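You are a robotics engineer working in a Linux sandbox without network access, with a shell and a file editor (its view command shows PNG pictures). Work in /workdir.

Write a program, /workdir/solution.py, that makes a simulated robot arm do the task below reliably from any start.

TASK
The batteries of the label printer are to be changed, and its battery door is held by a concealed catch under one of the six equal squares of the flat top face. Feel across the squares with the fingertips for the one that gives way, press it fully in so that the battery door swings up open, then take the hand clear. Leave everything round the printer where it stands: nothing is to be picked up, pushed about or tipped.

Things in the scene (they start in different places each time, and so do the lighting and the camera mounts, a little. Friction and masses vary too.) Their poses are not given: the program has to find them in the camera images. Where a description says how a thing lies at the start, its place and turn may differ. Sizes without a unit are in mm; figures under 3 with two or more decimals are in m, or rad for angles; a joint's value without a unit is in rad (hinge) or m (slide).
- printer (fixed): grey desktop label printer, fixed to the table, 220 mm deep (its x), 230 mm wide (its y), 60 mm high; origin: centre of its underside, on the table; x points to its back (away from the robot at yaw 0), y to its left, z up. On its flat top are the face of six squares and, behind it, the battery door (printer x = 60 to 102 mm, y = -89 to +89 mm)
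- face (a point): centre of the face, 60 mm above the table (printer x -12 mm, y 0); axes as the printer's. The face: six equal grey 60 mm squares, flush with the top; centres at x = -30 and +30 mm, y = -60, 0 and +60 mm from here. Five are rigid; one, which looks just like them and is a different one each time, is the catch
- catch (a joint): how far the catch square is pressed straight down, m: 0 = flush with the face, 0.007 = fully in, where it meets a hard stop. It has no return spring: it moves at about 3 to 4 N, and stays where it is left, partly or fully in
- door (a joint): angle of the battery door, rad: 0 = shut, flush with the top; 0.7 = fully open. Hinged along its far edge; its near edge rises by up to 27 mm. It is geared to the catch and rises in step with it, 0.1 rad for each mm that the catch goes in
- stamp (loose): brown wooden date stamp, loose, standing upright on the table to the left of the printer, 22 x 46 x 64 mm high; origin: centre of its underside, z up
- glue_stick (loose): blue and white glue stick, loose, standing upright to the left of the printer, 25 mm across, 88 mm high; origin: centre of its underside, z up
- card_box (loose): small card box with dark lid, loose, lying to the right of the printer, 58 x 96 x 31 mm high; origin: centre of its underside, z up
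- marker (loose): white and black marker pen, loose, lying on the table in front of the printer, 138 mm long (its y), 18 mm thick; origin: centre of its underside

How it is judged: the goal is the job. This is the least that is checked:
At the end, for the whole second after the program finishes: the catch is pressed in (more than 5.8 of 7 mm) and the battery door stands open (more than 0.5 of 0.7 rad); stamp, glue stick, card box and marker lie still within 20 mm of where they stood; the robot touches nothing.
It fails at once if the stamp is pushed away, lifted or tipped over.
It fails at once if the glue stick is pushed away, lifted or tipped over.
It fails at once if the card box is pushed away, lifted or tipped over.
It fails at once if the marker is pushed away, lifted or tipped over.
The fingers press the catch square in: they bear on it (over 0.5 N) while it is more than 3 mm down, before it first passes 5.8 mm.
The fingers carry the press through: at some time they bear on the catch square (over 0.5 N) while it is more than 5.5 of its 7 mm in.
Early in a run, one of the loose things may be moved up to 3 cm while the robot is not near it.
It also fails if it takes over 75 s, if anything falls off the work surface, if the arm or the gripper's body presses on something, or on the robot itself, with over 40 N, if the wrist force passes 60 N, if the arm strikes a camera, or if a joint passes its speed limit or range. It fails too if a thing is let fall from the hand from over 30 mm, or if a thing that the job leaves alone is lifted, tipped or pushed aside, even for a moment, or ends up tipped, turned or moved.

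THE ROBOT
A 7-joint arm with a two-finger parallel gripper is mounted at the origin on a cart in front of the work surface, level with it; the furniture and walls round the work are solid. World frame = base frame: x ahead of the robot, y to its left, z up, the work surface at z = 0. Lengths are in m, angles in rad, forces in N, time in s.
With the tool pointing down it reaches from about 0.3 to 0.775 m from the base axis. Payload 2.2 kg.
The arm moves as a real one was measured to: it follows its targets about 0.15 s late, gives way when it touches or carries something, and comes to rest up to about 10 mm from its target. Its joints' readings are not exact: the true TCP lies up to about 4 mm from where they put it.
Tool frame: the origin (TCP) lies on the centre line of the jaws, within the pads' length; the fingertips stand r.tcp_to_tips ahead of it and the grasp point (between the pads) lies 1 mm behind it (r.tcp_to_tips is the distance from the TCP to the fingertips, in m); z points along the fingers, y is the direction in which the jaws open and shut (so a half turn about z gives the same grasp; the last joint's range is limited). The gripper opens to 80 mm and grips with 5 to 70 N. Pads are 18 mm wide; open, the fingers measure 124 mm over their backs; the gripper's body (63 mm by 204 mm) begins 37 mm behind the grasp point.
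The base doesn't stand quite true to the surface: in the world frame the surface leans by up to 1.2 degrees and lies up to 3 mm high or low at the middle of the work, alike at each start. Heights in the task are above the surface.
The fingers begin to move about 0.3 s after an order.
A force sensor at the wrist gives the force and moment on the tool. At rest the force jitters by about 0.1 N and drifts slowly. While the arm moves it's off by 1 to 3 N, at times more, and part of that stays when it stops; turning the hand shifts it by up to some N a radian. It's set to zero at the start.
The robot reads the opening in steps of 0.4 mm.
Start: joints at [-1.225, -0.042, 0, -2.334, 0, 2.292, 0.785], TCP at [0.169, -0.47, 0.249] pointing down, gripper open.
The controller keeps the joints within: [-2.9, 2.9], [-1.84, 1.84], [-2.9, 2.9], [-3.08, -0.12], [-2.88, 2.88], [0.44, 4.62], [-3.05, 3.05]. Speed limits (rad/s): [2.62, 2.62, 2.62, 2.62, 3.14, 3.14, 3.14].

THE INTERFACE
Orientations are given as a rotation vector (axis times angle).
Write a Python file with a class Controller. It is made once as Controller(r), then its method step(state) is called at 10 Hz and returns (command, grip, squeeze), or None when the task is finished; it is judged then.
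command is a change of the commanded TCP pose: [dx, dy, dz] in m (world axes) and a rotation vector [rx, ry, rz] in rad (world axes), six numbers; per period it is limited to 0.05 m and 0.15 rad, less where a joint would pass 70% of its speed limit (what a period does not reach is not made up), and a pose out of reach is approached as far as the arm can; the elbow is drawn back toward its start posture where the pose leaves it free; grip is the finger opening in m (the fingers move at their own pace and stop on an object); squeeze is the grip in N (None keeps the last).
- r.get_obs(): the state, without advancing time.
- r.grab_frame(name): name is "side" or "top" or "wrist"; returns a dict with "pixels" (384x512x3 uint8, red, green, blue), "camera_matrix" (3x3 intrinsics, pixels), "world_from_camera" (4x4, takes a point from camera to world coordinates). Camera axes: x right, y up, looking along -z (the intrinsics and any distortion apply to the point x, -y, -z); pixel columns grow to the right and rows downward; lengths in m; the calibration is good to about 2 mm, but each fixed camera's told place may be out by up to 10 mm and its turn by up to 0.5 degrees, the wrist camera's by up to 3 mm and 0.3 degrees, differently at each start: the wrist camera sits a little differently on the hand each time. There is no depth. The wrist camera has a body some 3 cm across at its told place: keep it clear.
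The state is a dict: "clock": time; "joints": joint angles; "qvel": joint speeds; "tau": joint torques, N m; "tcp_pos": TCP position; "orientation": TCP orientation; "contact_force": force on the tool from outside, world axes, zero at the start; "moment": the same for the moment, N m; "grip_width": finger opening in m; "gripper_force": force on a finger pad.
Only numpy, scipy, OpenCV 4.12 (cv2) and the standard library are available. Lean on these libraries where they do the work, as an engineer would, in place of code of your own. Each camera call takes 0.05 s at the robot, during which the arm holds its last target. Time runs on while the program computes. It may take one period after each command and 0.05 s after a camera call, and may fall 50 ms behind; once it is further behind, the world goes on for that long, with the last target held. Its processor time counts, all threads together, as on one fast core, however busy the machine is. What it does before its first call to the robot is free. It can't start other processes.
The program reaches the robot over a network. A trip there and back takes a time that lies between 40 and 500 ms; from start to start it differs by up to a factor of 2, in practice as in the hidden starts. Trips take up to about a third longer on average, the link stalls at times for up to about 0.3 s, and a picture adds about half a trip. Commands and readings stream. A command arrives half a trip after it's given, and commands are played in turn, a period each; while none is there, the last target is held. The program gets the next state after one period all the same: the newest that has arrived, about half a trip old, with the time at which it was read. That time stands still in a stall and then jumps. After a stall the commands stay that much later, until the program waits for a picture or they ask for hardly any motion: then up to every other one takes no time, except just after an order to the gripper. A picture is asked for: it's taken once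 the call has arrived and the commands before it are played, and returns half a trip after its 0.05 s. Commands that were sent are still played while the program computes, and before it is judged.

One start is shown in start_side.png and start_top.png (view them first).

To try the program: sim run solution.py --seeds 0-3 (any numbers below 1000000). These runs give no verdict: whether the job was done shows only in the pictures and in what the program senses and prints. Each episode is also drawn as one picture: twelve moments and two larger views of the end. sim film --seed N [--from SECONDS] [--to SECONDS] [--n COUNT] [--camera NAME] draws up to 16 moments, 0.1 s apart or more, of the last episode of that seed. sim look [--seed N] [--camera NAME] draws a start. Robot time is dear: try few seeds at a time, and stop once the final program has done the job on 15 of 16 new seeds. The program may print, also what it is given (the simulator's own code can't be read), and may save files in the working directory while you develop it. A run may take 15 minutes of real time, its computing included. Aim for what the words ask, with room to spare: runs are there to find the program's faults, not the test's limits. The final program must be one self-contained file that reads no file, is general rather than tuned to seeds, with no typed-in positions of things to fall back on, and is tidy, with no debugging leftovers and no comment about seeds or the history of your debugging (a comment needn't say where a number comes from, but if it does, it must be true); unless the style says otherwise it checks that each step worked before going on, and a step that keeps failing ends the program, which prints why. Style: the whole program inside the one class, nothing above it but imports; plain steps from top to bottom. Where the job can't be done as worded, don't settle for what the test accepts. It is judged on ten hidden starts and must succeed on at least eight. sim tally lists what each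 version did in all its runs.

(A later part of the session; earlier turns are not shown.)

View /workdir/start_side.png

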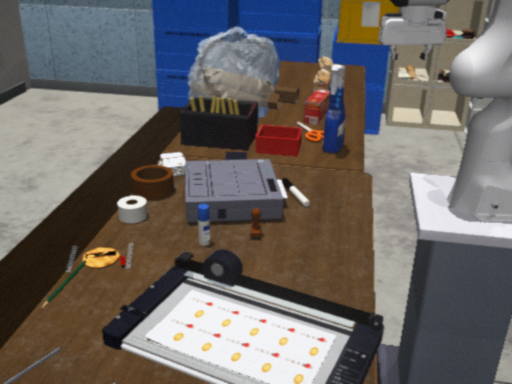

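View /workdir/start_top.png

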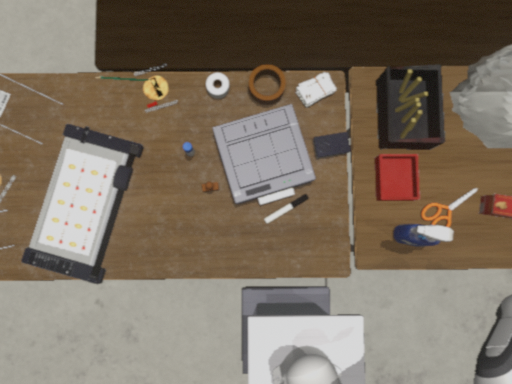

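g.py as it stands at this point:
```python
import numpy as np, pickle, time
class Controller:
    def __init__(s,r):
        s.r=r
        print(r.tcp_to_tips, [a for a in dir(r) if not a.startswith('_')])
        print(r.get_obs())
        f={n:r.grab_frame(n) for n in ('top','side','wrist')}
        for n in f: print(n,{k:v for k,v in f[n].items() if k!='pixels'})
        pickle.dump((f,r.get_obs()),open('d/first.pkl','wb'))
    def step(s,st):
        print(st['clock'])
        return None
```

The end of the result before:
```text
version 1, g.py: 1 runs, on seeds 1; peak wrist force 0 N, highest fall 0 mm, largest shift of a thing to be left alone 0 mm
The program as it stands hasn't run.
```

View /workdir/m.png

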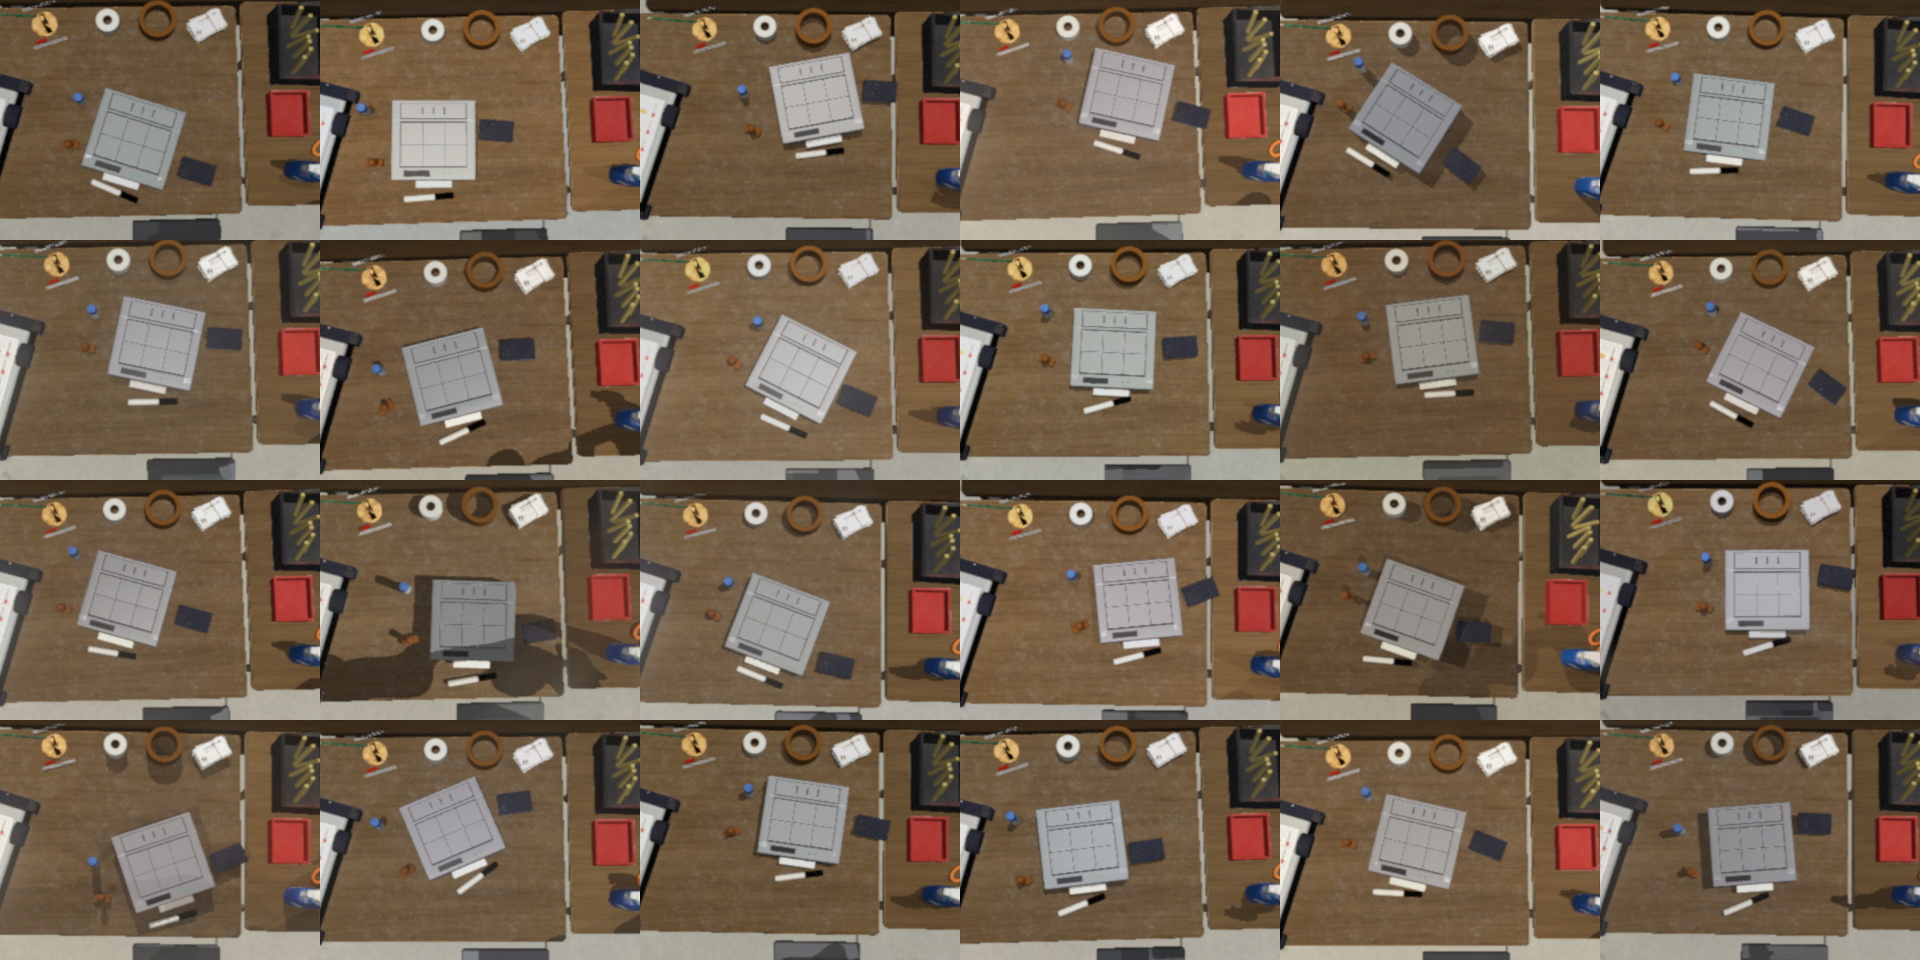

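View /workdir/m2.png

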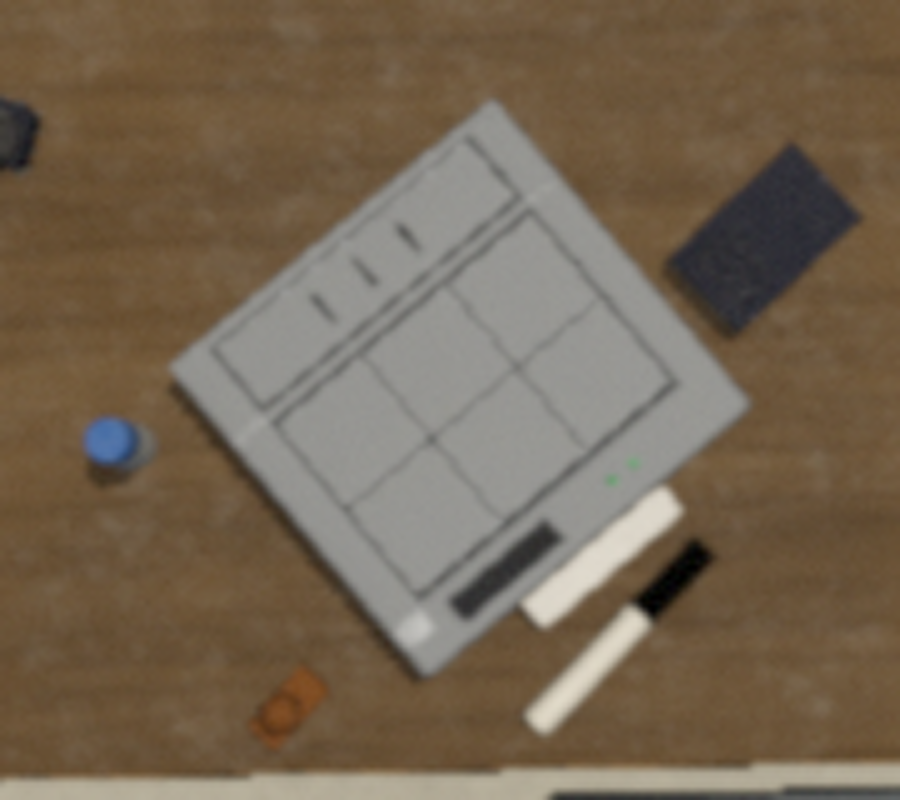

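```bash
cd /workdir; cat > v.py <<'E'
import cv2, numpy as np
from scipy.spatial.transform import Rotation
class V:
    TOP=0.060
    @staticmethod
    def project(frame, points):
        pose = frame["world_from_camera"]
        local = (points - pose[:3, 3]) @ pose[:3, :3] * [1, -1, -1]
        pixels = local @ frame["camera_matrix"].T
        return pixels[..., :2] / pixels[..., 2:]
    def plan_view(self, frame, centre, half, pitch, height):
        n = round(half / pitch)
        corners = np.float32([[0, 0], [2 * n, 0], [2 * n, 2 * n], [0, 2 * n]])
        points = np.c_[centre + (corners - n) * pitch, np.full(4, height)]
        warp = cv2.getPerspectiveTransform(corners, np.float32(self.project(frame, points)))
        return cv2.warpPerspective(frame["pixels"], warp, (2 * n + 1, 2 * n + 1), flags=cv2.INTER_LINEAR | cv2.WARP_INVERSE_MAP)
    def seams(self):
        s=[[(x,-.09),(x,.09)] for x in (-.072,-.012,.048)]+[[(-.072,y),(.048,y)] for y in (-.09,-.03,.03,.09)]
        s+=[[(x,-.089),(x,.089)] for x in (.06,.102)]+[[(.06,y),(.102,y)] for y in (-.089,.089)]
        return np.array(s)
    def match(self, frame, centre, half, pitch, yaws, height=0.06):
        view=self.plan_view(frame,centre,half,pitch,height)
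        grey=cv2.cvtColor(view,cv2.COLOR_RGB2GRAY)
        k=2*round(0.005/pitch)+1
        closed=cv2.morphologyEx(grey,cv2.MORPH_CLOSE,np.ones((k,k),np.uint8))
        dark=np.minimum((closed-grey)/(closed+np.float32(10)),0.15).astype(np.float32)
        dark=cv2.GaussianBlur(dark,(0,0),1)
        n=round(0.145/pitch); best=[]
        for yaw in yaws:
            R=Rotation.from_euler('z',yaw).as_matrix()[:2,:2]
            t=np.zeros((2*n+1,2*n+1),np.uint8)
            cv2.polylines(t,np.int32((self.seams()@R.T/pitch+n)*16),False,255,1,cv2.LINE_AA,4)
            t=cv2.GaussianBlur(np.float32(t),(0,0),1)
            _,sc,_,loc=cv2.minMaxLoc(cv2.matchTemplate(dark,t,cv2.TM_CCOEFF_NORMED))
            best.append((sc,centre+(np.array(loc)+n-len(view)//2)*pitch,yaw))
        self.dark=dark; self.all=best
        return max(best,key=lambda b:b[0])
E
cat > t.py <<'E'
from v import *
import pickle,time
cv2.setNumThreads(1)
f,o=pickle.load(open('d/first.pkl','rb'));fr=dict(f['top']);v=V();out=[]
for i in [0,1,2,3,4,5,6]+list(range(8,32)):
    if i: fr['pixels']=cv2.imread(f'pics/look_{i}.png')[:,:,::-1].copy()
    t=time.time();sc,p,y=v.match(fr,np.array([.52,.1]),.45,.0025,np.radians(np.arange(-90,90,3)))
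    other=max(b[0] for b in v.all if abs(b[2]-y)>.3)
    print(i,round(sc,2),round(other,2),p,round(np.degrees(y)),round(time.time()-t,2))
    if i in(0,21,20): out.append(v.dark/.15*255)
cv2.imwrite('m.png',np.hstack(out))
E
python3 t.py
```

View /workdir/m.png

```text
0 0.44 0.31 [0.46   0.2275] 39 0.18
1 0.45 0.31 [0.46   0.2275] 39 0.16
2 0.53 0.43 [0.525  0.0975] -15 0.16
3 0.58 0.49 [0.51 0.08] 3 0.14
4 0.62 0.45 [0.5075 0.2575] -9 0.13
5 0.58 0.47 [0.5325 0.2025] -9 0.14
6 0.52 0.44 [0.545 0.11 ] -6 0.15
8 0.57 0.42 [0.455  0.1975] -18 0.17
9 0.54 0.43 [0.4525 0.25  ] 0 0.14
10 0.46 0.41 [0.565 0.08 ] 9 0.14
11 0.41 0.34 [0.575 0.105] -15 0.14
12 0.46 0.36 [0.515 0.22 ] -33 0.14
13 0.55 0.5 [0.515  0.2075] -9 0.14
14 0.63 0.46 [0.55   0.1325] -12 0.15
15 0.5 0.42 [0.4625 0.2   ] 12 0.16
16 0.53 0.41 [0.48   0.1225] -27 0.16
17 0.47 0.42 [0.5375 0.1425] -3 0.17
18 0.51 0.41 [0.5625 0.145 ] 6 0.15
19 0.52 0.4 [0.4925 0.125 ] -27 0.15
20 0.57 0.5 [0.51  0.215] -18 0.16
21 0.44 0.4 [0.47   0.1275] 87 0.15
22 0.4 0.38 [0.44   0.1875] -21 0.15
23 0.53 0.47 [0.5025 0.0775] 3 0.16
24 0.39 0.39 [0.495  0.1775] 69 0.17
25 0.46 0.38 [0.5325 0.1025] 0 0.16
26 0.47 0.39 [0.445  0.1175] 18 0.15
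27 0.46 0.37 [0.5375 0.2   ] 21 0.14
28 0.39 0.34 [0.56  0.115] -9 0.16
29 0.51 0.39 [0.495  0.2275] 6 0.14
30 0.53 0.45 [0.5025 0.1875] -15 0.13
31 0.57 0.48 [0.495  0.1475] 3 0.17
[ WARN:0@5.277] global loadsave.cpp:1063 imwrite_ Unsupported depth image for selected encoder is fallbacked to CV_8U.
```

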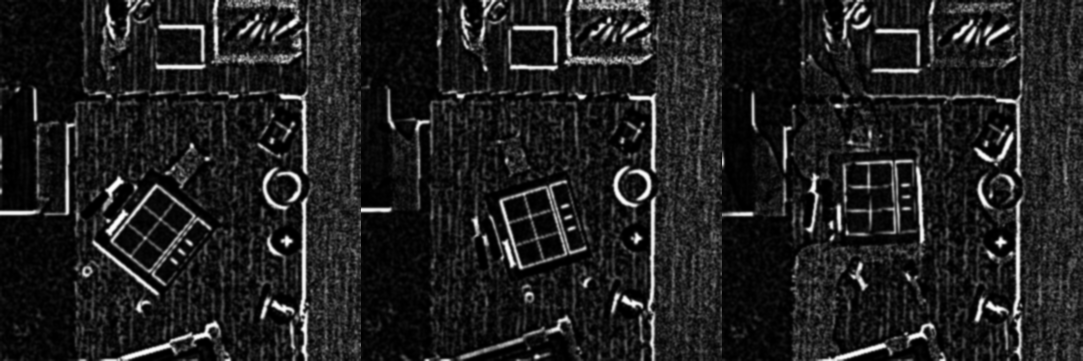

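```bash
cd /workdir; cat v.py > g.py; cat >> g.py <<'E'
import pickle
class Controller(V):
    def __init__(s,r):
        s.r=r; s.st=r.get_obs(); s.p=s.st['tcp_pos'].copy(); s.R=Rotation.from_rotvec(s.st['orientation']); s.log=[]; s.fr=[]
        s.g=s.run()
    def step(s,st):
        s.st=st; s.log.append(dict(st,cmd=s.p.copy(),cR=s.R.as_rotvec()))
        c=next(s.g,None)
        if c is None:
            pickle.dump((s.log,s.fr),open('d/exp.pkl','wb')); return None
        return c,0.0,30
    def move(s,p,yaw,v=0.25):
        R=Rotation.from_euler('xz',[np.pi,yaw]); d=np.r_[p-s.p,(R*s.R.inv()).as_rotvec()]
        n=int(np.ceil(max(np.linalg.norm(d[:3])/v,np.linalg.norm(d[3:])/0.7,.3)*15))
        u=np.linspace(0,1,n+1); u=np.diff(u*u*(3-2*u))
        for k in u:
            s.p=s.p+k*d[:3]; s.R=Rotation.from_rotvec(k*d[3:])*s.R
            yield k*d
    def wait(s,n):
        for _ in range(n): yield np.zeros(6)
    def snap(s,names):
        for n in names: s.fr.append((n,s.r.grab_frame(n),s.r.get_obs()))
    def run(s):
        s.snap(['top','side'])
        sc,c,yaw=s.match(s.fr[0][1],np.array([.52,.1]),.45,.0025,np.radians(np.arange(-45,45,3)))
        print(sc,c,yaw)
        y0=s.R.as_euler('xyz')[2]
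        yield from s.move(np.r_[s.p[:2],.42],y0)
        yield from s.move(np.r_[.42,-.2,.42],y0/2)
        R=Rotation.from_euler('z',yaw).as_matrix()[:2,:2]
        yield from s.move(np.r_[c+R@[.01,0],.42],yaw)
        yield from s.move(np.r_[c+R@[.01,0],.22],yaw)
        yield from s.wait(8); s.snap(['wrist','side'])
        sc,c,yaw=s.match(s.fr[2][1],c,.2,.001,yaw+np.radians(np.arange(-5,5,1)))
        print(sc,c,yaw,s.st['clock'])
        R=Rotation.from_euler('z',yaw).as_matrix()[:2,:2]
        for x,y in [(-.042,-.06),(-.042,0),(-.042,.06),(.018,.06),(.018,0),(.018,-.06)]:
            yield from s.move(np.r_[c+R@[x,y],.09],yaw,.15)
            yield from s.wait(6)
            f0=s.st['contact_force'][2]
            while s.st['contact_force'][2]-f0<9 and s.p[2]>.03:
                s.p=s.p+[0,0,-.0015]; yield np.array([0,0,-.0015,0,0,0])
            yield from s.wait(8)
            print(x,y,s.st['clock'],s.p,s.st['tcp_pos'],s.st['contact_force'])
            yield from s.move(np.r_[s.p[:2],.09],yaw,.15)
        yield from s.move(np.r_[c+R@[.01,0],.22],yaw)
        yield from s.wait(8); s.snap(['wrist','side'])
E
sim run g.py --seeds 1; python3 -c "import matplotlib; print(matplotlib.__version__)"
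```

```text
seed 1: ran (42.08 s, 0.12 s of it while the program computed)
  peaks (forces smoothed over 0.04 s; joint_speed as a share of its limit): {'wrist_N': 17.0, 'joint_speed': 0.23}
  printed:
    0.44357314705848694 [0.46   0.2275] 0.6806784082777885
    0.33063995838165283 [0.467  0.2165] 0.6806784082777885 8.6333
    -0.042 -0.06 14.3167 [0.47211909 0.14343979 0.057     ] [0.46708519 0.14143902 0.07209866] [-5.72010991  1.19204408 15.00666146]
    -0.042 0 19.0167 [0.43435987 0.19006854 0.057     ] [0.43043714 0.18631872 0.07141911] [-5.49847453  0.4566924  15.7803961 ]
    -0.042 0.06 23.3167 [0.39660065 0.2366973  0.063     ] [0.39262298 0.23205947 0.07095045] [-4.1664271   0.32642102  8.8690388 ]
    0.018 0.06 28.1167 [0.4432294  0.27445652 0.0555    ] [0.43783516 0.26860447 0.07020309] [-4.56930642 -0.15905097 12.92757475]
    0.018 0 33.2083 [0.48098863 0.22782777 0.0525    ] [0.47545674 0.22200742 0.06374708] [-4.96773153 -0.23300581 11.21911855]
    0.018 -0.06 38.0167 [0.51874785 0.18119901 0.0555    ] [0.51296698 0.17616903 0.07134312] [-4.93282786  0.38254562 13.75366408]
seed 1 drawn, picture: /workdir/pics/film_2_1.png
1 run
Traceback (most recent call last):
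  File "<string>", line 1, in <module>
    import matplotlib; print(matplotlib.__version__)
    ^^^^^^^^^^^^^^^^^
ModuleNotFoundError: No module named 'matplotlib'
```

```bash
cd /workdir; cat > t2.py <<'E'
from v import *
import pickle
np.set_printoptions(precision=1,suppress=True,linewidth=200)
log,fr=pickle.load(open('d/exp.pkl','rb'))
print([(f[0],f[2]['clock']) for f in fr])
z=lambda i:cv2.resize(fr[i][1]['pixels'][:,:,::-1],None,fx=1.8,fy=1.8,interpolation=cv2.INTER_CUBIC)
cv2.imwrite('m.png',np.vstack([np.hstack([z(2),z(4)]),np.hstack([z(3),z(5)])]))
for l in log:
    t=l['clock']
    if 7<t<16 or 28<t<35: print('%.2f'%t,l['cmd']*1e3,l['tcp_pos']*1e3,l['contact_force'],np.degrees((Rotation.from_rotvec(l['orientation'])*Rotation.from_rotvec(l['cR']).inv()).as_rotvec()),l['grip_width'])
E
python3 t2.py
```

View /workdir/m.png

View /workdir/pics/film_2_1.png

```text
[('top', 0.1583), ('side', 0.375), ('wrist', 8.8583), ('side', 9.0583), ('wrist', 40.5167), ('side', 40.725)]
7.03 [467.8 233.8 368.1] [462.8 231.2 413.3] [0.3 2.6 1.2] [ 0.4  0.8 -1.3] 0.000378
7.13 [467.8 233.8 344.8] [463.4 231.1 401.9] [-0.6  4.   2.2] [ 0.3  1.2 -1.2] 0.000378
7.23 [467.8 233.8 320. ] [463.9 231.4 382.8] [-0.1  1.6 -1. ] [ 0.2  1.6 -1. ] 0.000378
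7.33 [467.8 233.8 295.2] [464.2 231.6 359.3] [-0.7  2.   0.8] [ 0.2  1.8 -0.8] 0.000378
7.43 [467.8 233.8 271.9] [464.1 231.5 334.2] [0.5 2.6 0.7] [ 0.1  2.  -0.6] 0.000378
7.53 [467.8 233.8 251.2] [463.8 231.1 309.1] [-0.3  2.  -0.6] [ 0.1  2.  -0.4] 0.000378
7.63 [467.8 233.8 234.8] [463.3 230.7 285. ] [-1.3  2.4 -0.4] [ 0.2  2.  -0.2] 0.000378
7.73 [467.8 233.8 223.9] [462.9 230.3 262.8] [-0.9  1.6  1.3] [0.2 2.  0.1] 0.000378
7.83 [467.8 233.8 220. ] [462.7 230.1 243.8] [-1.4  3.5  0.8] [0.2 1.9 0.2] 0.000378
7.92 [467.8 233.8 220. ] [462.9 230.2 230.5] [-0.4  1.8  0.1] [0.3 1.8 0.3] 0.000378
8.03 [467.8 233.8 220. ] [463.6 230.6 221.1] [-0.5  3.1 -1.1] [0.3 1.7 0.3] 0.000378
8.13 [467.8 233.8 220. ] [464.3 231.  219. ] [ 0.2  2.8 -0.5] [0.4 1.6 0.3] 0.000378
8.23 [467.8 233.8 220. ] [464.7 231.3 219.1] [ 0.1  2.9 -0. ] [0.4 1.5 0.3] 0.000378
8.33 [467.8 233.8 220. ] [464.8 231.5 219.1] [-0.   2.6  0.1] [0.4 1.4 0.4] 0.000378
8.43 [467.8 233.8 220. ] [464.8 231.4 219.1] [-0.1  2.4  0.1] [0.4 1.4 0.4] 0.000378
8.53 [467.8 233.8 220. ] [464.9 231.3 219. ] [-0.1  2.5  0.2] [0.3 1.4 0.4] 0.000378
8.63 [467.8 233.8 220. ] [464.9 231.3 219. ] [-0.2  2.7  0.2] [0.3 1.4 0.3] 0.000378
9.22 [467.8 232.8 218.5] [465.  231.3 218.9] [0.  2.6 0.2] [0.2 1.3 0.4] 0.000378
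9.32 [468.  229.9 214.4] [465.  231.2 218.9] [-0.2  2.8 -0. ] [0.2 1.3 0.4] 0.000378
9.42 [468.2 225.5 208. ] [465.2 230.9 218.9] [-0.2  3.   0. ] [0.2 1.3 0.3] 0.000378
9.52 [468.5 219.7 199.7] [465.3 229.1 218. ] [-0.2  3.   0.5] [0.2 1.4 0.1] 0.000378
9.62 [468.8 212.8 189.8] [464.8 225.2 214.3] [-0.6  2.8  1. ] [ 0.2  1.4 -0.2] 0.000378
9.72 [469.1 205.2 178.9] [464.3 219.7 207.5] [0.3 2.4 0.7] [ 0.1  1.4 -0.7] 0.000378
9.82 [469.5 197.  167.1] [464.2 213.2 198. ] [1.2 2.4 1.4] [ 0.   1.4 -1.1] 0.000378
9.92 [469.9 188.6 155. ] [464.3 206.  187. ] [-0.4  2.9 -0.1] [ 0.   1.5 -1.3] 0.000378
10.02 [470.4 180.2 142.9] [464.6 198.3 175.3] [ 0.2  3.4 -0.5] [ 0.   1.5 -1.3] 0.000378
10.12 [470.7 172.  131.1] [464.9 190.4 163.3] [0.5 1.9 0.9] [-0.   1.5 -1.4] 0.000378
10.22 [471.1 164.4 120.2] [465.  182.4 151.2] [0.6 1.5 1.4] [-0.   1.5 -1.4] 0.000378
10.31 [471.4 157.6 110.3] [465.2 175.2 140.3] [1.5 1.4 0.2] [-0.   1.5 -1.4] 0.000378
10.42 [471.7 151.8 102. ] [465.5 166.8 128. ] [-0.4  2.4 -0.5] [-0.   1.5 -1.4] 0.000378
10.52 [471.9 147.3  95.6] [466.  159.5 117.6] [ 0.6  0.9 -0.7] [-0.   1.4 -1.4] 0.000378
10.62 [472.1 144.5  91.5] [466.5 153.2 108.5] [ 1.   2.3 -0.9] [-0.   1.4 -1.3] 0.000378
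10.72 [472.1 143.4  90. ] [467.  148.3 101. ] [-0.5  1.9  0.1] [-0.   1.4 -1.3] 0.000378
10.82 [472.1 143.4  90. ] [467.6 144.9  95.5] [-0.7  3.1 -0.4] [-0.   1.3 -1.3] 0.000378
10.91 [472.1 143.4  90. ] [468.  143.3  92.6] [0.5 2.6 0. ] [-0.   1.3 -1.2] 0.000378
11.02 [472.1 143.4  90. ] [468.3 143.   91.7] [-0.2  2.7 -0. ] [-0.   1.2 -1.2] 0.000378
11.12 [472.1 143.4  90. ] [468.5 143.1  91.8] [0.1 2.5 0.1] [ 0.   1.1 -1.1] 0.000378
11.21 [472.1 143.4  90. ] [468.5 143.1  91.8] [0.  2.5 0.2] [ 0.   1.1 -1.1] 0.000378
11.32 [472.1 143.4  90. ] [468.5 143.1  91.8] [0.1 2.8 0.2] [ 0.   1.1 -1.1] 0.000378
11.42 [472.1 143.4  88.5] [468.5 143.1  91.8] [-0.   2.6 -0.1] [ 0.   1.1 -1.1] 0.000378
11.52 [472.1 143.4  87. ] [468.5 143.1  91.8] [0.1 2.5 0.2] [ 0.   1.1 -1.1] 0.000378
11.62 [472.1 143.4  85.5] [468.6 143.   91.8] [-0.2  2.7 -0.1] [ 0.   1.1 -1.1] 0.000378
11.72 [472.1 143.4  84. ] [468.5 142.9  91.4] [0.1 2.1 0.2] [ 0.   1.1 -1.1] 0.000378
11.82 [472.1 143.4  82.5] [468.4 142.7  90.2] [0.2 2.7 0.1] [ 0.   1.1 -1.1] 0.000378
11.92 [472.1 143.4  81. ] [468.2 142.6  88.4] [-0.1  2.8  0.2] [ 0.   1.2 -1.1] 0.000378
12.02 [472.1 143.4  79.5] [468.1 142.4  86.6] [ 0.8  2.2 -0. ] [ 0.   1.2 -1.1] 0.000378
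12.12 [472.1 143.4  78. ] [468.  142.3  85. ] [ 0.2  2.7 -0.2] [ 0.   1.2 -1.1] 0.000378
12.22 [472.1 143.4  76.5] [467.9 142.2  83.5] [0.5 2.7 0.4] [ 0.   1.1 -1.1] 0.000378
12.32 [472.1 143.4  75. ] [467.9 142.1  82.1] [ 0.1  2.4 -0. ] [ 0.   1.1 -1.1] 0.000378
12.42 [472.1 143.4  73.5] [467.8 142.   80.7] [-0.1  2.1  0.6] [ 0.   1.1 -1.1] 0.000378
12.52 [472.1 143.4  72. ] [467.7 141.9  79.2] [-0.3  2.8  0.9] [ 0.   1.1 -1.1] 0.000378
12.62 [472.1 143.4  70.5] [467.6 141.8  77.7] [0.3 2.6 0.5] [ 0.1  1.1 -1.1] 0.000378
12.72 [472.1 143.4  69. ] [467.5 141.7  76.3] [-0.3  2.3  0.7] [ 0.1  1.1 -1.1] 0.000378
12.82 [472.1 143.4  67.5] [467.3 141.6  74.9] [0.3 2.7 0.2] [ 0.1  1.1 -1.1] 0.000378
12.92 [472.1 143.4  66. ] [467.2 141.5  73.5] [0.2 2.7 0.6] [ 0.1  1.1 -1.1] 0.000378
13.02 [472.1 143.4  64.5] [467.2 141.5  72.3] [-5.2  0.9  9.1] [ 0.1  1.1 -1.1] 0.000378
13.12 [472.1 143.4  63. ] [467.2 141.5  72.3] [-4.   1.7  8.2] [ 0.1  1.1 -1.1] 0.000378
13.22 [472.1 143.4  61.5] [467.2 141.5  72.3] [-3.7  1.2  8. ] [ 0.1  1.1 -1.1] 0.000378
13.32 [472.1 143.4  60. ] [467.2 141.5  72.3] [-3.7  1.8  8.4] [ 0.1  1.1 -1.1] 0.000378
13.41 [472.1 143.4  58.5] [467.1 141.5  72.2] [-3.5  1.6  8.5] [ 0.1  1.1 -1.1] 0.000378
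13.52 [472.1 143.4  57. ] [467.1 141.4  72.2] [-3.9  2.  10.6] [ 0.1  1.1 -1.1] 0.000378
13.62 [472.1 143.4  57. ] [467.1 141.4  72.2] [-4.4  1.6 12. ] [ 0.1  1.1 -1.1] 0.000378
13.72 [472.1 143.4  57. ] [467.1 141.4  72.1] [-5.6  1.2 14.3] [ 0.1  1.  -1.1] 0.000378
13.81 [472.1 143.4  57. ] [467.1 141.4  72.1] [-5.4  1.3 14.8] [ 0.1  1.  -1.1] 0.000378
13.92 [472.1 143.4  57. ] [467.1 141.4  72.1] [-5.5  1.5 15.1] [ 0.1  1.  -1.1] 0.000378
14.02 [472.1 143.4  57. ] [467.1 141.4  72.1] [-5.4  1.3 14.8] [ 0.1  1.  -1.1] 0.000378
14.12 [472.1 143.4  57. ] [467.1 141.4  72.1] [-5.4  1.2 14.9] [ 0.1  1.  -1.1] 0.000378
14.22 [472.1 143.4  57. ] [467.1 141.4  72.1] [-5.4  1.3 14.8] [ 0.1  1.  -1. ] 0.000378
14.32 [472.1 143.4  57. ] [467.1 141.4  72.1] [-5.7  1.2 15. ] [ 0.1  1.  -1. ] 0.000378
14.42 [472.1 143.4  60.4] [467.1 141.4  72.1] [-5.7  1.4 14.9] [ 0.1  1.  -1. ] 0.000378
14.52 [472.1 143.4  68.6] [467.1 141.4  72.1] [-5.6  1.4 15.2] [ 0.1  1.  -1. ] 0.000378
14.62 [472.1 143.4  78.4] [467.1 141.4  72.1] [-5.7  1.4 15. ] [ 0.1  1.  -1. ] 0.000378
14.72 [472.1 143.4  86.6] [467.2 141.5  72.3] [-4.1  1.7  7.7] [ 0.1  1.  -1. ] 0.000378
14.82 [472.1 143.4  90. ] [467.7 141.6  72.7] [-0.5  2.2 -0.6] [ 0.1  0.9 -1. ] 0.000378
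14.92 [469.3 146.9  90. ] [471.1 142.1  76. ] [ 0.2  2.8 -0.5] [ 0.2  0.5 -1. ] 0.000378
15.02 [462.3 155.5  90. ] [474.3 142.8  81.7] [-0.   1.4  0.5] [ 0.4 -0.2 -1. ] 0.000378
15.12 [453.2 166.8  90. ] [475.7 144.3  86. ] [0.1 2.  0.6] [ 0.5 -0.6 -0.8] 0.000378
15.22 [444.1 178.   90. ] [472.2 148.6  86.3] [-0.3  1.7 -0.6] [ 0.5 -0.5 -0.2] 0.000378
15.32 [437.2 186.6  90. ] [464.2 157.5  84.6] [ 0.2  2.8 -1.4] [ 0.3 -0.1  0.4] 0.000378
15.42 [434.4 190.1  90. ] [454.2 170.3  83.5] [0.8 1.9 1.1] [0.3 0.3 0.7] 0.000378
15.52 [434.4 190.1  90. ] [444.7 182.5  83.7] [-0.5  4.3  0.5] [0.2 0.5 0.8] 0.000378
15.61 [434.4 190.1  90. ] [438.6 189.3  84.5] [-0.8  3.2 -0.4] [0.2 0.6 0.8] 0.000378
15.72 [434.4 190.1  90. ] [435.9 191.1  85.6] [-0.2  3.  -0.2] [0.2 0.6 0.7] 0.000378
15.82 [434.4 190.1  90. ] [435.8 190.4  86.1] [ 0.1  2.4 -0.3] [0.2 0.5 0.6] 0.000378
15.92 [434.4 190.1  90. ] [435.9 190.2  86.1] [ 0.1  2.8 -0. ] [0.2 0.5 0.6] 0.000378
28.02 [443.2 274.5  55.5] [437.8 268.6  70.2] [-4.7 -0.1 12.8] [-0.2  0.9  0.6] 0.000378
28.12 [443.2 274.5  55.5] [437.8 268.6  70.2] [-4.6 -0.2 12.9] [-0.2  0.9  0.6] 0.000378
28.22 [443.2 274.5  59.1] [437.8 268.6  70.2] [-4.7  0.1 12.8] [-0.2  0.9  0.6] 0.000378
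28.32 [443.2 274.5  67.6] [437.8 268.6  70.2] [-4.4 -0.3 12.9] [-0.2  0.9  0.6] 0.000378
28.42 [443.2 274.5  77.9] [437.8 268.6  70.2] [-4.5 -0.1 12.8] [-0.2  0.9  0.6] 0.000378
28.52 [443.2 274.5  86.4] [438.  268.7  70.4] [-4.5 -0.4  7.5] [-0.2  0.9  0.6] 0.000378
28.62 [443.2 274.5  90. ] [439.2 269.4  71.4] [-0.9  2.1 -0.4] [-0.1  0.8  0.6] 0.000378
28.72 [445.3 271.9  90. ] [443.3 271.9  75.8] [0.  2.4 0.3] [0.2 0.2 0.6] 0.000378
28.82 [450.7 265.2  90. ] [446.3 273.6  82. ] [0.4 3.1 0.3] [ 0.5 -0.4  0.6] 0.000378
28.92 [458.1 256.1  90. ] [447.9 273.5  86.4] [-0.4  2.7  0.8] [ 0.6 -0.6  0.5] 0.000378
29.02 [466.1 246.2  90. ] [450.3 269.9  87.3] [ 0.4  3.  -0.1] [ 0.5 -0.7  0.1] 0.000378
29.12 [473.5 237.1  90. ] [454.7 262.2  87.3] [ 0.3  3.3 -0.5] [ 0.3 -0.8 -0.4] 0.000378
29.22 [478.9 230.4  90. ] [461.2 251.3  87.5] [-2.   3.4 -1.1] [ 0.1 -1.  -0.7] 0.000378
29.32 [481.  227.8  90. ] [468.9 239.6  88.5] [-0.3  1.5 -0.1] [-0.  -1.1 -0.8] 0.000378
29.42 [481.  227.8  90. ] [475.6 230.1  89.8] [0.7 2.9 0.2] [-0.  -1.2 -0.8] 0.000378
29.51 [481.  227.8  90. ] [479.3 224.9  90.8] [ 0.4  2.2 -0.4] [-0.1 -1.2 -0.8] 0.000378
29.62 [481.  227.8  90. ] [480.4 223.4  91.1] [0.2 2.5 0.1] [-0.1 -1.2 -0.7] 0.000378
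29.72 [481.  227.8  90. ] [480.3 223.5  91.1] [0.2 2.6 0.2] [-0.1 -1.2 -0.7] 0.000378
29.82 [481.  227.8  90. ] [480.2 223.5  91.1] [-0.   2.5 -0.1] [-0.1 -1.2 -0.6] 0.000378
29.92 [481.  227.8  90. ] [480.2 223.5  91.1] [0.1 2.4 0.4] [-0.1 -1.2 -0.6] 0.000378
30.02 [481.  227.8  88.5] [480.2 223.5  91.1] [-0.2  2.5 -0.3] [-0.1 -1.2 -0.6] 0.000378
30.11 [481.  227.8  87. ] [480.2 223.5  91.1] [-0.2  2.4  0.3] [-0.1 -1.2 -0.6] 0.000378
30.21 [481.  227.8  85.5] [480.2 223.6  91. ] [-0.   2.7 -0.1] [-0.1 -1.2 -0.6] 0.000378
30.32 [481.  227.8  84. ] [479.9 223.5  90.5] [0.2 2.7 0.4] [-0.1 -1.1 -0.6] 0.000378
30.42 [481.  227.8  82.5] [479.4 223.3  89.2] [ 0.4  2.8 -0.3] [-0.2 -1.  -0.6] 0.000378
30.52 [481.  227.8  81. ] [478.6 223.   87.5] [-0.1  2.2 -0.2] [-0.3 -0.8 -0.6] 0.000378
30.62 [481.  227.8  79.5] [478.  222.8  86. ] [0.1 2.3 0.8] [-0.3 -0.7 -0.6] 0.000378
30.72 [481.  227.8  78. ] [477.6 222.7  84.6] [-0.1  2.9  0.3] [-0.4 -0.6 -0.6] 0.000378
30.82 [481.  227.8  76.5] [477.4 222.6  83.4] [-0.1  2.1  0.2] [-0.4 -0.5 -0.6] 0.000378
30.92 [481.  227.8  75. ] [477.2 222.6  82. ] [0.6 2.2 0. ] [-0.5 -0.3 -0.6] 0.000378
31.02 [481.  227.8  73.5] [476.9 222.5  80.6] [-0.   2.3 -0.2] [-0.6 -0.2 -0.6] 0.000378
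31.12 [481.  227.8  72. ] [476.7 222.4  79.1] [ 0.2  2.6 -0.3] [-0.6 -0.1 -0.6] 0.000378
31.21 [481.  227.8  70.5] [476.5 222.4  77.8] [ 0.  3. -0.] [-0.7 -0.  -0.6] 0.000378
31.32 [481.  227.8  69. ] [476.3 222.3  76.3] [0.1 2.9 0.4] [-0.7  0.1 -0.6] 0.000378
31.42 [481.  227.8  67.5] [476.  222.2  74.9] [0.2 2.5 0.7] [-0.8  0.2 -0.6] 0.000378
31.52 [481.  227.8  66. ] [475.8 222.2  73.5] [0.1 2.7 0.5] [-0.8  0.3 -0.6] 0.000378
31.62 [481.  227.8  64.5] [475.6 222.1  72.1] [ 0.1  2.8 -0.4] [-0.9  0.5 -0.5] 0.000378
31.71 [481.  227.8  63. ] [475.5 222.1  70.8] [-0.8  2.3  2.7] [-0.9  0.5 -0.5] 0.000378
31.81 [481.  227.8  61.5] [475.5 222.1  70.6] [-1.2  2.   3. ] [-0.9  0.6 -0.5] 0.000378
31.92 [481.  227.8  60. ] [475.4 222.   70.5] [-0.8  2.2  3.6] [-0.9  0.6 -0.5] 0.000378
32.02 [481.  227.8  58.5] [475.4 222.   69.8] [-1.   2.2  3.5] [-0.9  0.5 -0.5] 0.000378
32.12 [481.  227.8  57. ] [475.4 222.   68.5] [-0.5  2.   3.1] [-0.9  0.5 -0.5] 0.000378
32.22 [481.  227.8  55.5] [475.4 222.   66.8] [-1.   1.5  3.6] [-0.9  0.5 -0.5] 0.000378
32.32 [481.  227.8  54. ] [475.4 222.   65.1] [-0.8  1.4  3.5] [-0.9  0.5 -0.5] 0.000378
32.42 [481.  227.8  52.5] [475.4 222.   63.7] [-5.9 -0.9 12.1] [-0.9  0.5 -0.5] 0.000378
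32.52 [481.  227.8  52.5] [475.5 222.   63.8] [-5.2 -0.4 11. ] [-0.9  0.5 -0.5] 0.000378
32.62 [481.  227.8  52.5] [475.5 222.   63.7] [-5.2 -0.3 10.8] [-0.9  0.5 -0.5] 0.000378
32.72 [481.  227.8  52.5] [475.5 222.   63.7] [-5.2 -0.3 11.2] [-0.9  0.5 -0.5] 0.000378
32.82 [481.  227.8  52.5] [475.5 222.   63.7] [-4.8 -0.2 11.3] [-0.9  0.5 -0.5] 0.000378
32.92 [481.  227.8  52.5] [475.5 222.   63.7] [-5.  -0.6 11.1] [-0.9  0.5 -0.5] 0.000378
33.02 [481.  227.8  52.5] [475.5 222.   63.8] [-5.  -0.7 11.3] [-0.9  0.5 -0.5] 0.000378
33.11 [481.  227.8  52.5] [475.5 222.   63.8] [-5.  -0.5 11.3] [-0.9  0.5 -0.5] 0.000378
33.21 [481.  227.8  52.5] [475.5 222.   63.7] [-5.  -0.2 11.2] [-0.9  0.5 -0.5] 0.000378
33.32 [481.  227.8  56.4] [475.5 222.   63.7] [-5.  -0.4 10.9] [-0.9  0.5 -0.5] 0.000378
33.41 [481.  227.8  65.7] [475.5 222.   63.8] [-5.1 -0.6 11.5] [-0.9  0.5 -0.5] 0.000378
33.51 [481.  227.8  76.8] [475.5 222.   63.8] [-5.  -0.4 11.2] [-0.9  0.5 -0.5] 0.000378
33.62 [481.  227.8  86.1] [475.7 222.1  64. ] [-1.2  1.9  0.6] [-0.9  0.5 -0.5] 0.000378
33.72 [481.  227.8  90. ] [478.9 224.   66.8] [ 0.   3.  -0.1] [-0.7  0.1 -0.5] 0.000378
33.82 [483.8 224.4  90. ] [483.5 226.3  73.7] [ 1.4  2.9 -0.3] [-0.3 -0.7 -0.5] 0.000378
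33.92 [490.8 215.7  90. ] [485.6 227.3  81.8] [-0.6  2.   1.2] [-0.1 -1.1 -0.5] 0.000378
34.02 [499.9 204.5  90. ] [486.6 226.8  87.3] [-0.3  2.7  0.5] [-0.1 -1.1 -0.6] 0.000378
34.11 [509.  193.3  90. ] [488.6 222.6  88.3] [-1.1  3.5 -0.6] [-0.1 -1.1 -0.6] 0.000378
34.22 [516.  184.7  90. ] [494.  211.1  88.5] [-1.5  2.2 -1. ] [-0.1 -1.1 -0.7] 0.000378
34.31 [518.7 181.2  90. ] [501.3 198.1  89.9] [-1.1  1.9 -0.1] [-0.2 -1.2 -0.8] 0.000378
34.42 [518.7 181.2  90. ] [510.1 184.3  92.5] [ 0.1  1.7 -1.3] [-0.2 -1.4 -0.9] 0.000378
34.52 [518.7 181.2  90. ] [515.4 176.9  93.8] [1.4 1.8 0.9] [-0.3 -1.4 -0.8] 0.000378
34.62 [518.7 181.2  90. ] [517.1 175.4  93.3] [-0.1  2.7  0.8] [-0.3 -1.3 -0.7] 0.000378
34.72 [518.7 181.2  90. ] [516.9 176.2  92.3] [-0.1  2.4 -0.1] [-0.3 -1.2 -0.6] 0.000378
34.82 [518.7 181.2  90. ] [516.7 176.6  91.9] [-0.1  2.4 -0.1] [-0.3 -1.2 -0.6] 0.000378
34.91 [518.7 181.2  90. ] [516.8 176.7  91.9] [-0.1  2.4  0.3] [-0.3 -1.2 -0.6] 0.000378
```

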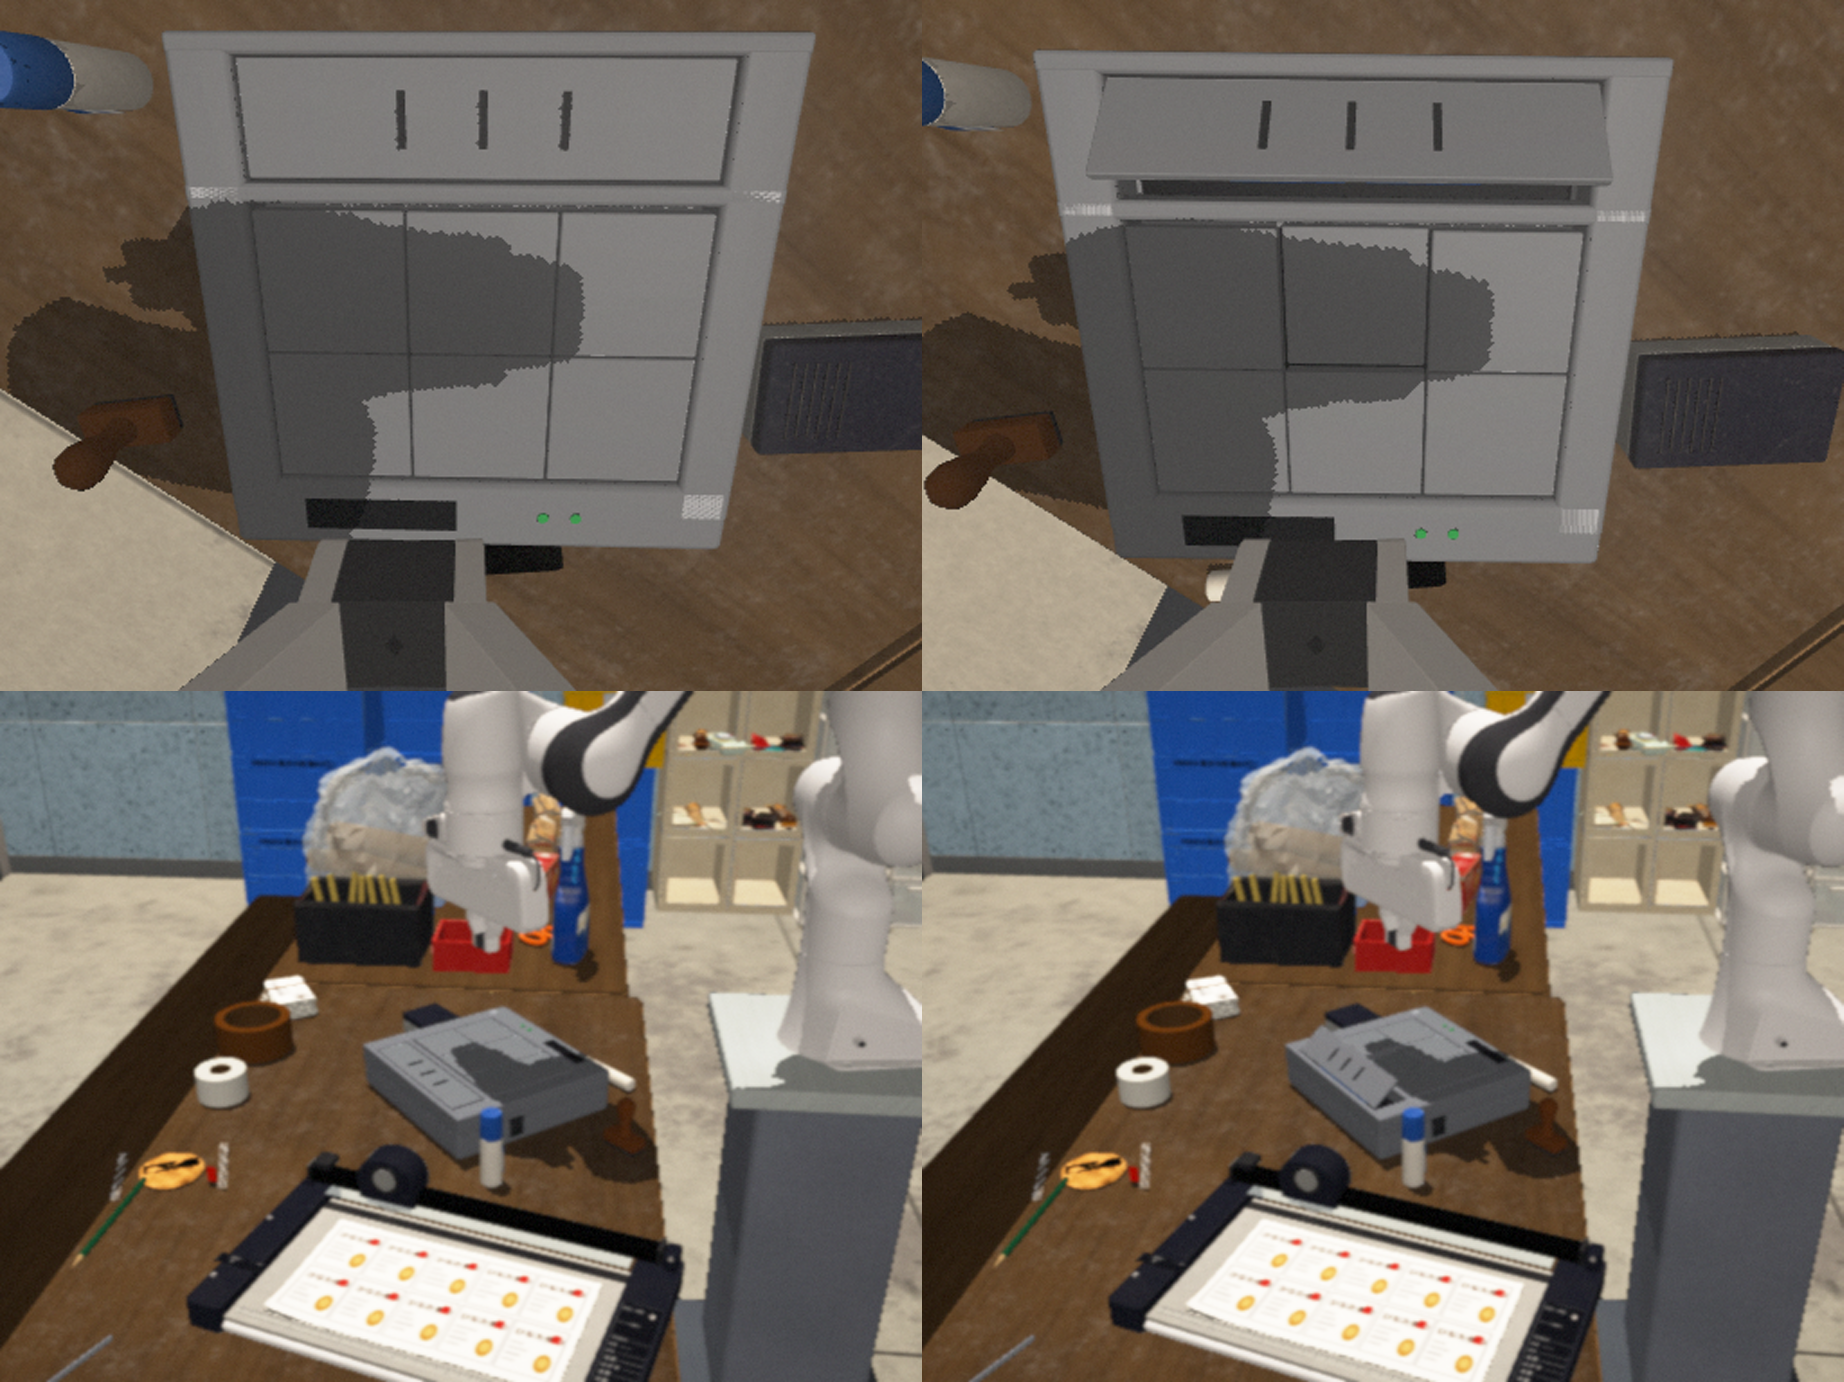

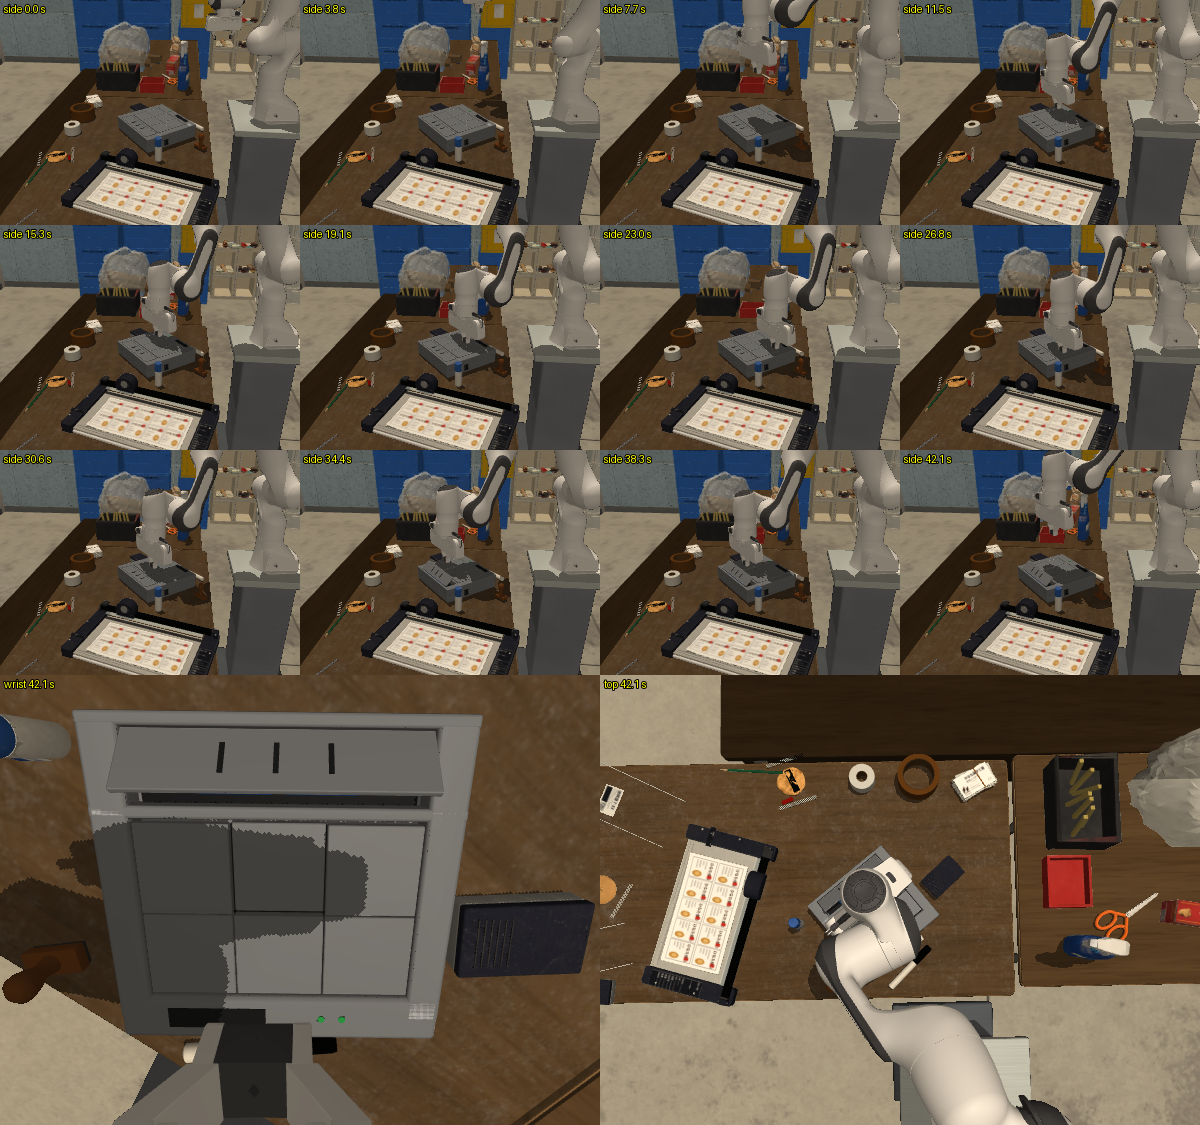

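```bash
cd /workdir; for s in $(seq 31 70); do sim look --seed $s --camera top >/dev/null; done; cat > t3.py <<'E'
from v import *
import pickle,time
log,fr=pickle.load(open('d/exp.pkl','rb'));v=V();out=[]
c=np.array([0.467,0.2165]);yaw=.68
R=Rotation.from_euler('z',yaw).as_matrix()[:2,:2]
for i in (2,4):
    g=np.stack(np.meshgrid(np.arange(-130,130,.33),np.arange(-130,130,.33)),-1)/1e3
    P=np.dstack([g@R.T+c,np.full(g.shape[:2],.062)])
    im=cv2.remap(fr[i][1]['pixels'][:,:,::-1].copy(),np.float32(v.project(fr[i][1],P)),None,cv2.INTER_LINEAR)
    for s in v.seams():
        for p in s: cv2.circle(im,tuple(np.int32((p*1e3+130)/.33)),2,(0,0,255),-1)
    out.append(im)
    print(im[250:550,555:630,1].mean(0).round())
cv2.imwrite('m.png',np.hstack(out))
E
python3 t3.py; ls pics | wc -l
```

View /workdir/m.png

```text
[122. 122. 123. 123. 123. 123. 124. 124. 124. 124. 125. 125. 123. 120.
 116. 111. 102.  88.  76.  72.  71.  71.  76.  94. 113. 122. 126. 126.
 126. 126. 126. 126. 126. 126. 126. 126. 126. 126. 126. 126. 126. 126.
 126. 126. 126. 126. 126. 126. 126. 126. 126. 126. 126. 126. 125. 123.
 121. 120. 120. 119. 119. 119. 119. 119. 119. 119. 119. 119. 120. 120.
 119. 119. 119. 120. 120.]
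[127. 127. 127. 127. 127. 128. 128. 128. 128. 129. 129. 128. 126. 122.
 117. 111.  99.  84.  73.  70.  69.  68.  64.  58.  54.  53.  54.  54.
  54.  54.  54.  54.  54.  54.  54.  54.  54.  54.  58.  68.  84.  95.
  99. 101. 106. 114. 122. 123. 118. 115. 114. 114. 114. 114. 114. 114.
 114. 114. 114. 114. 114. 114. 114. 114. 114. 114. 114. 114. 114. 114.
 114. 114. 114. 114. 113.]
72
```

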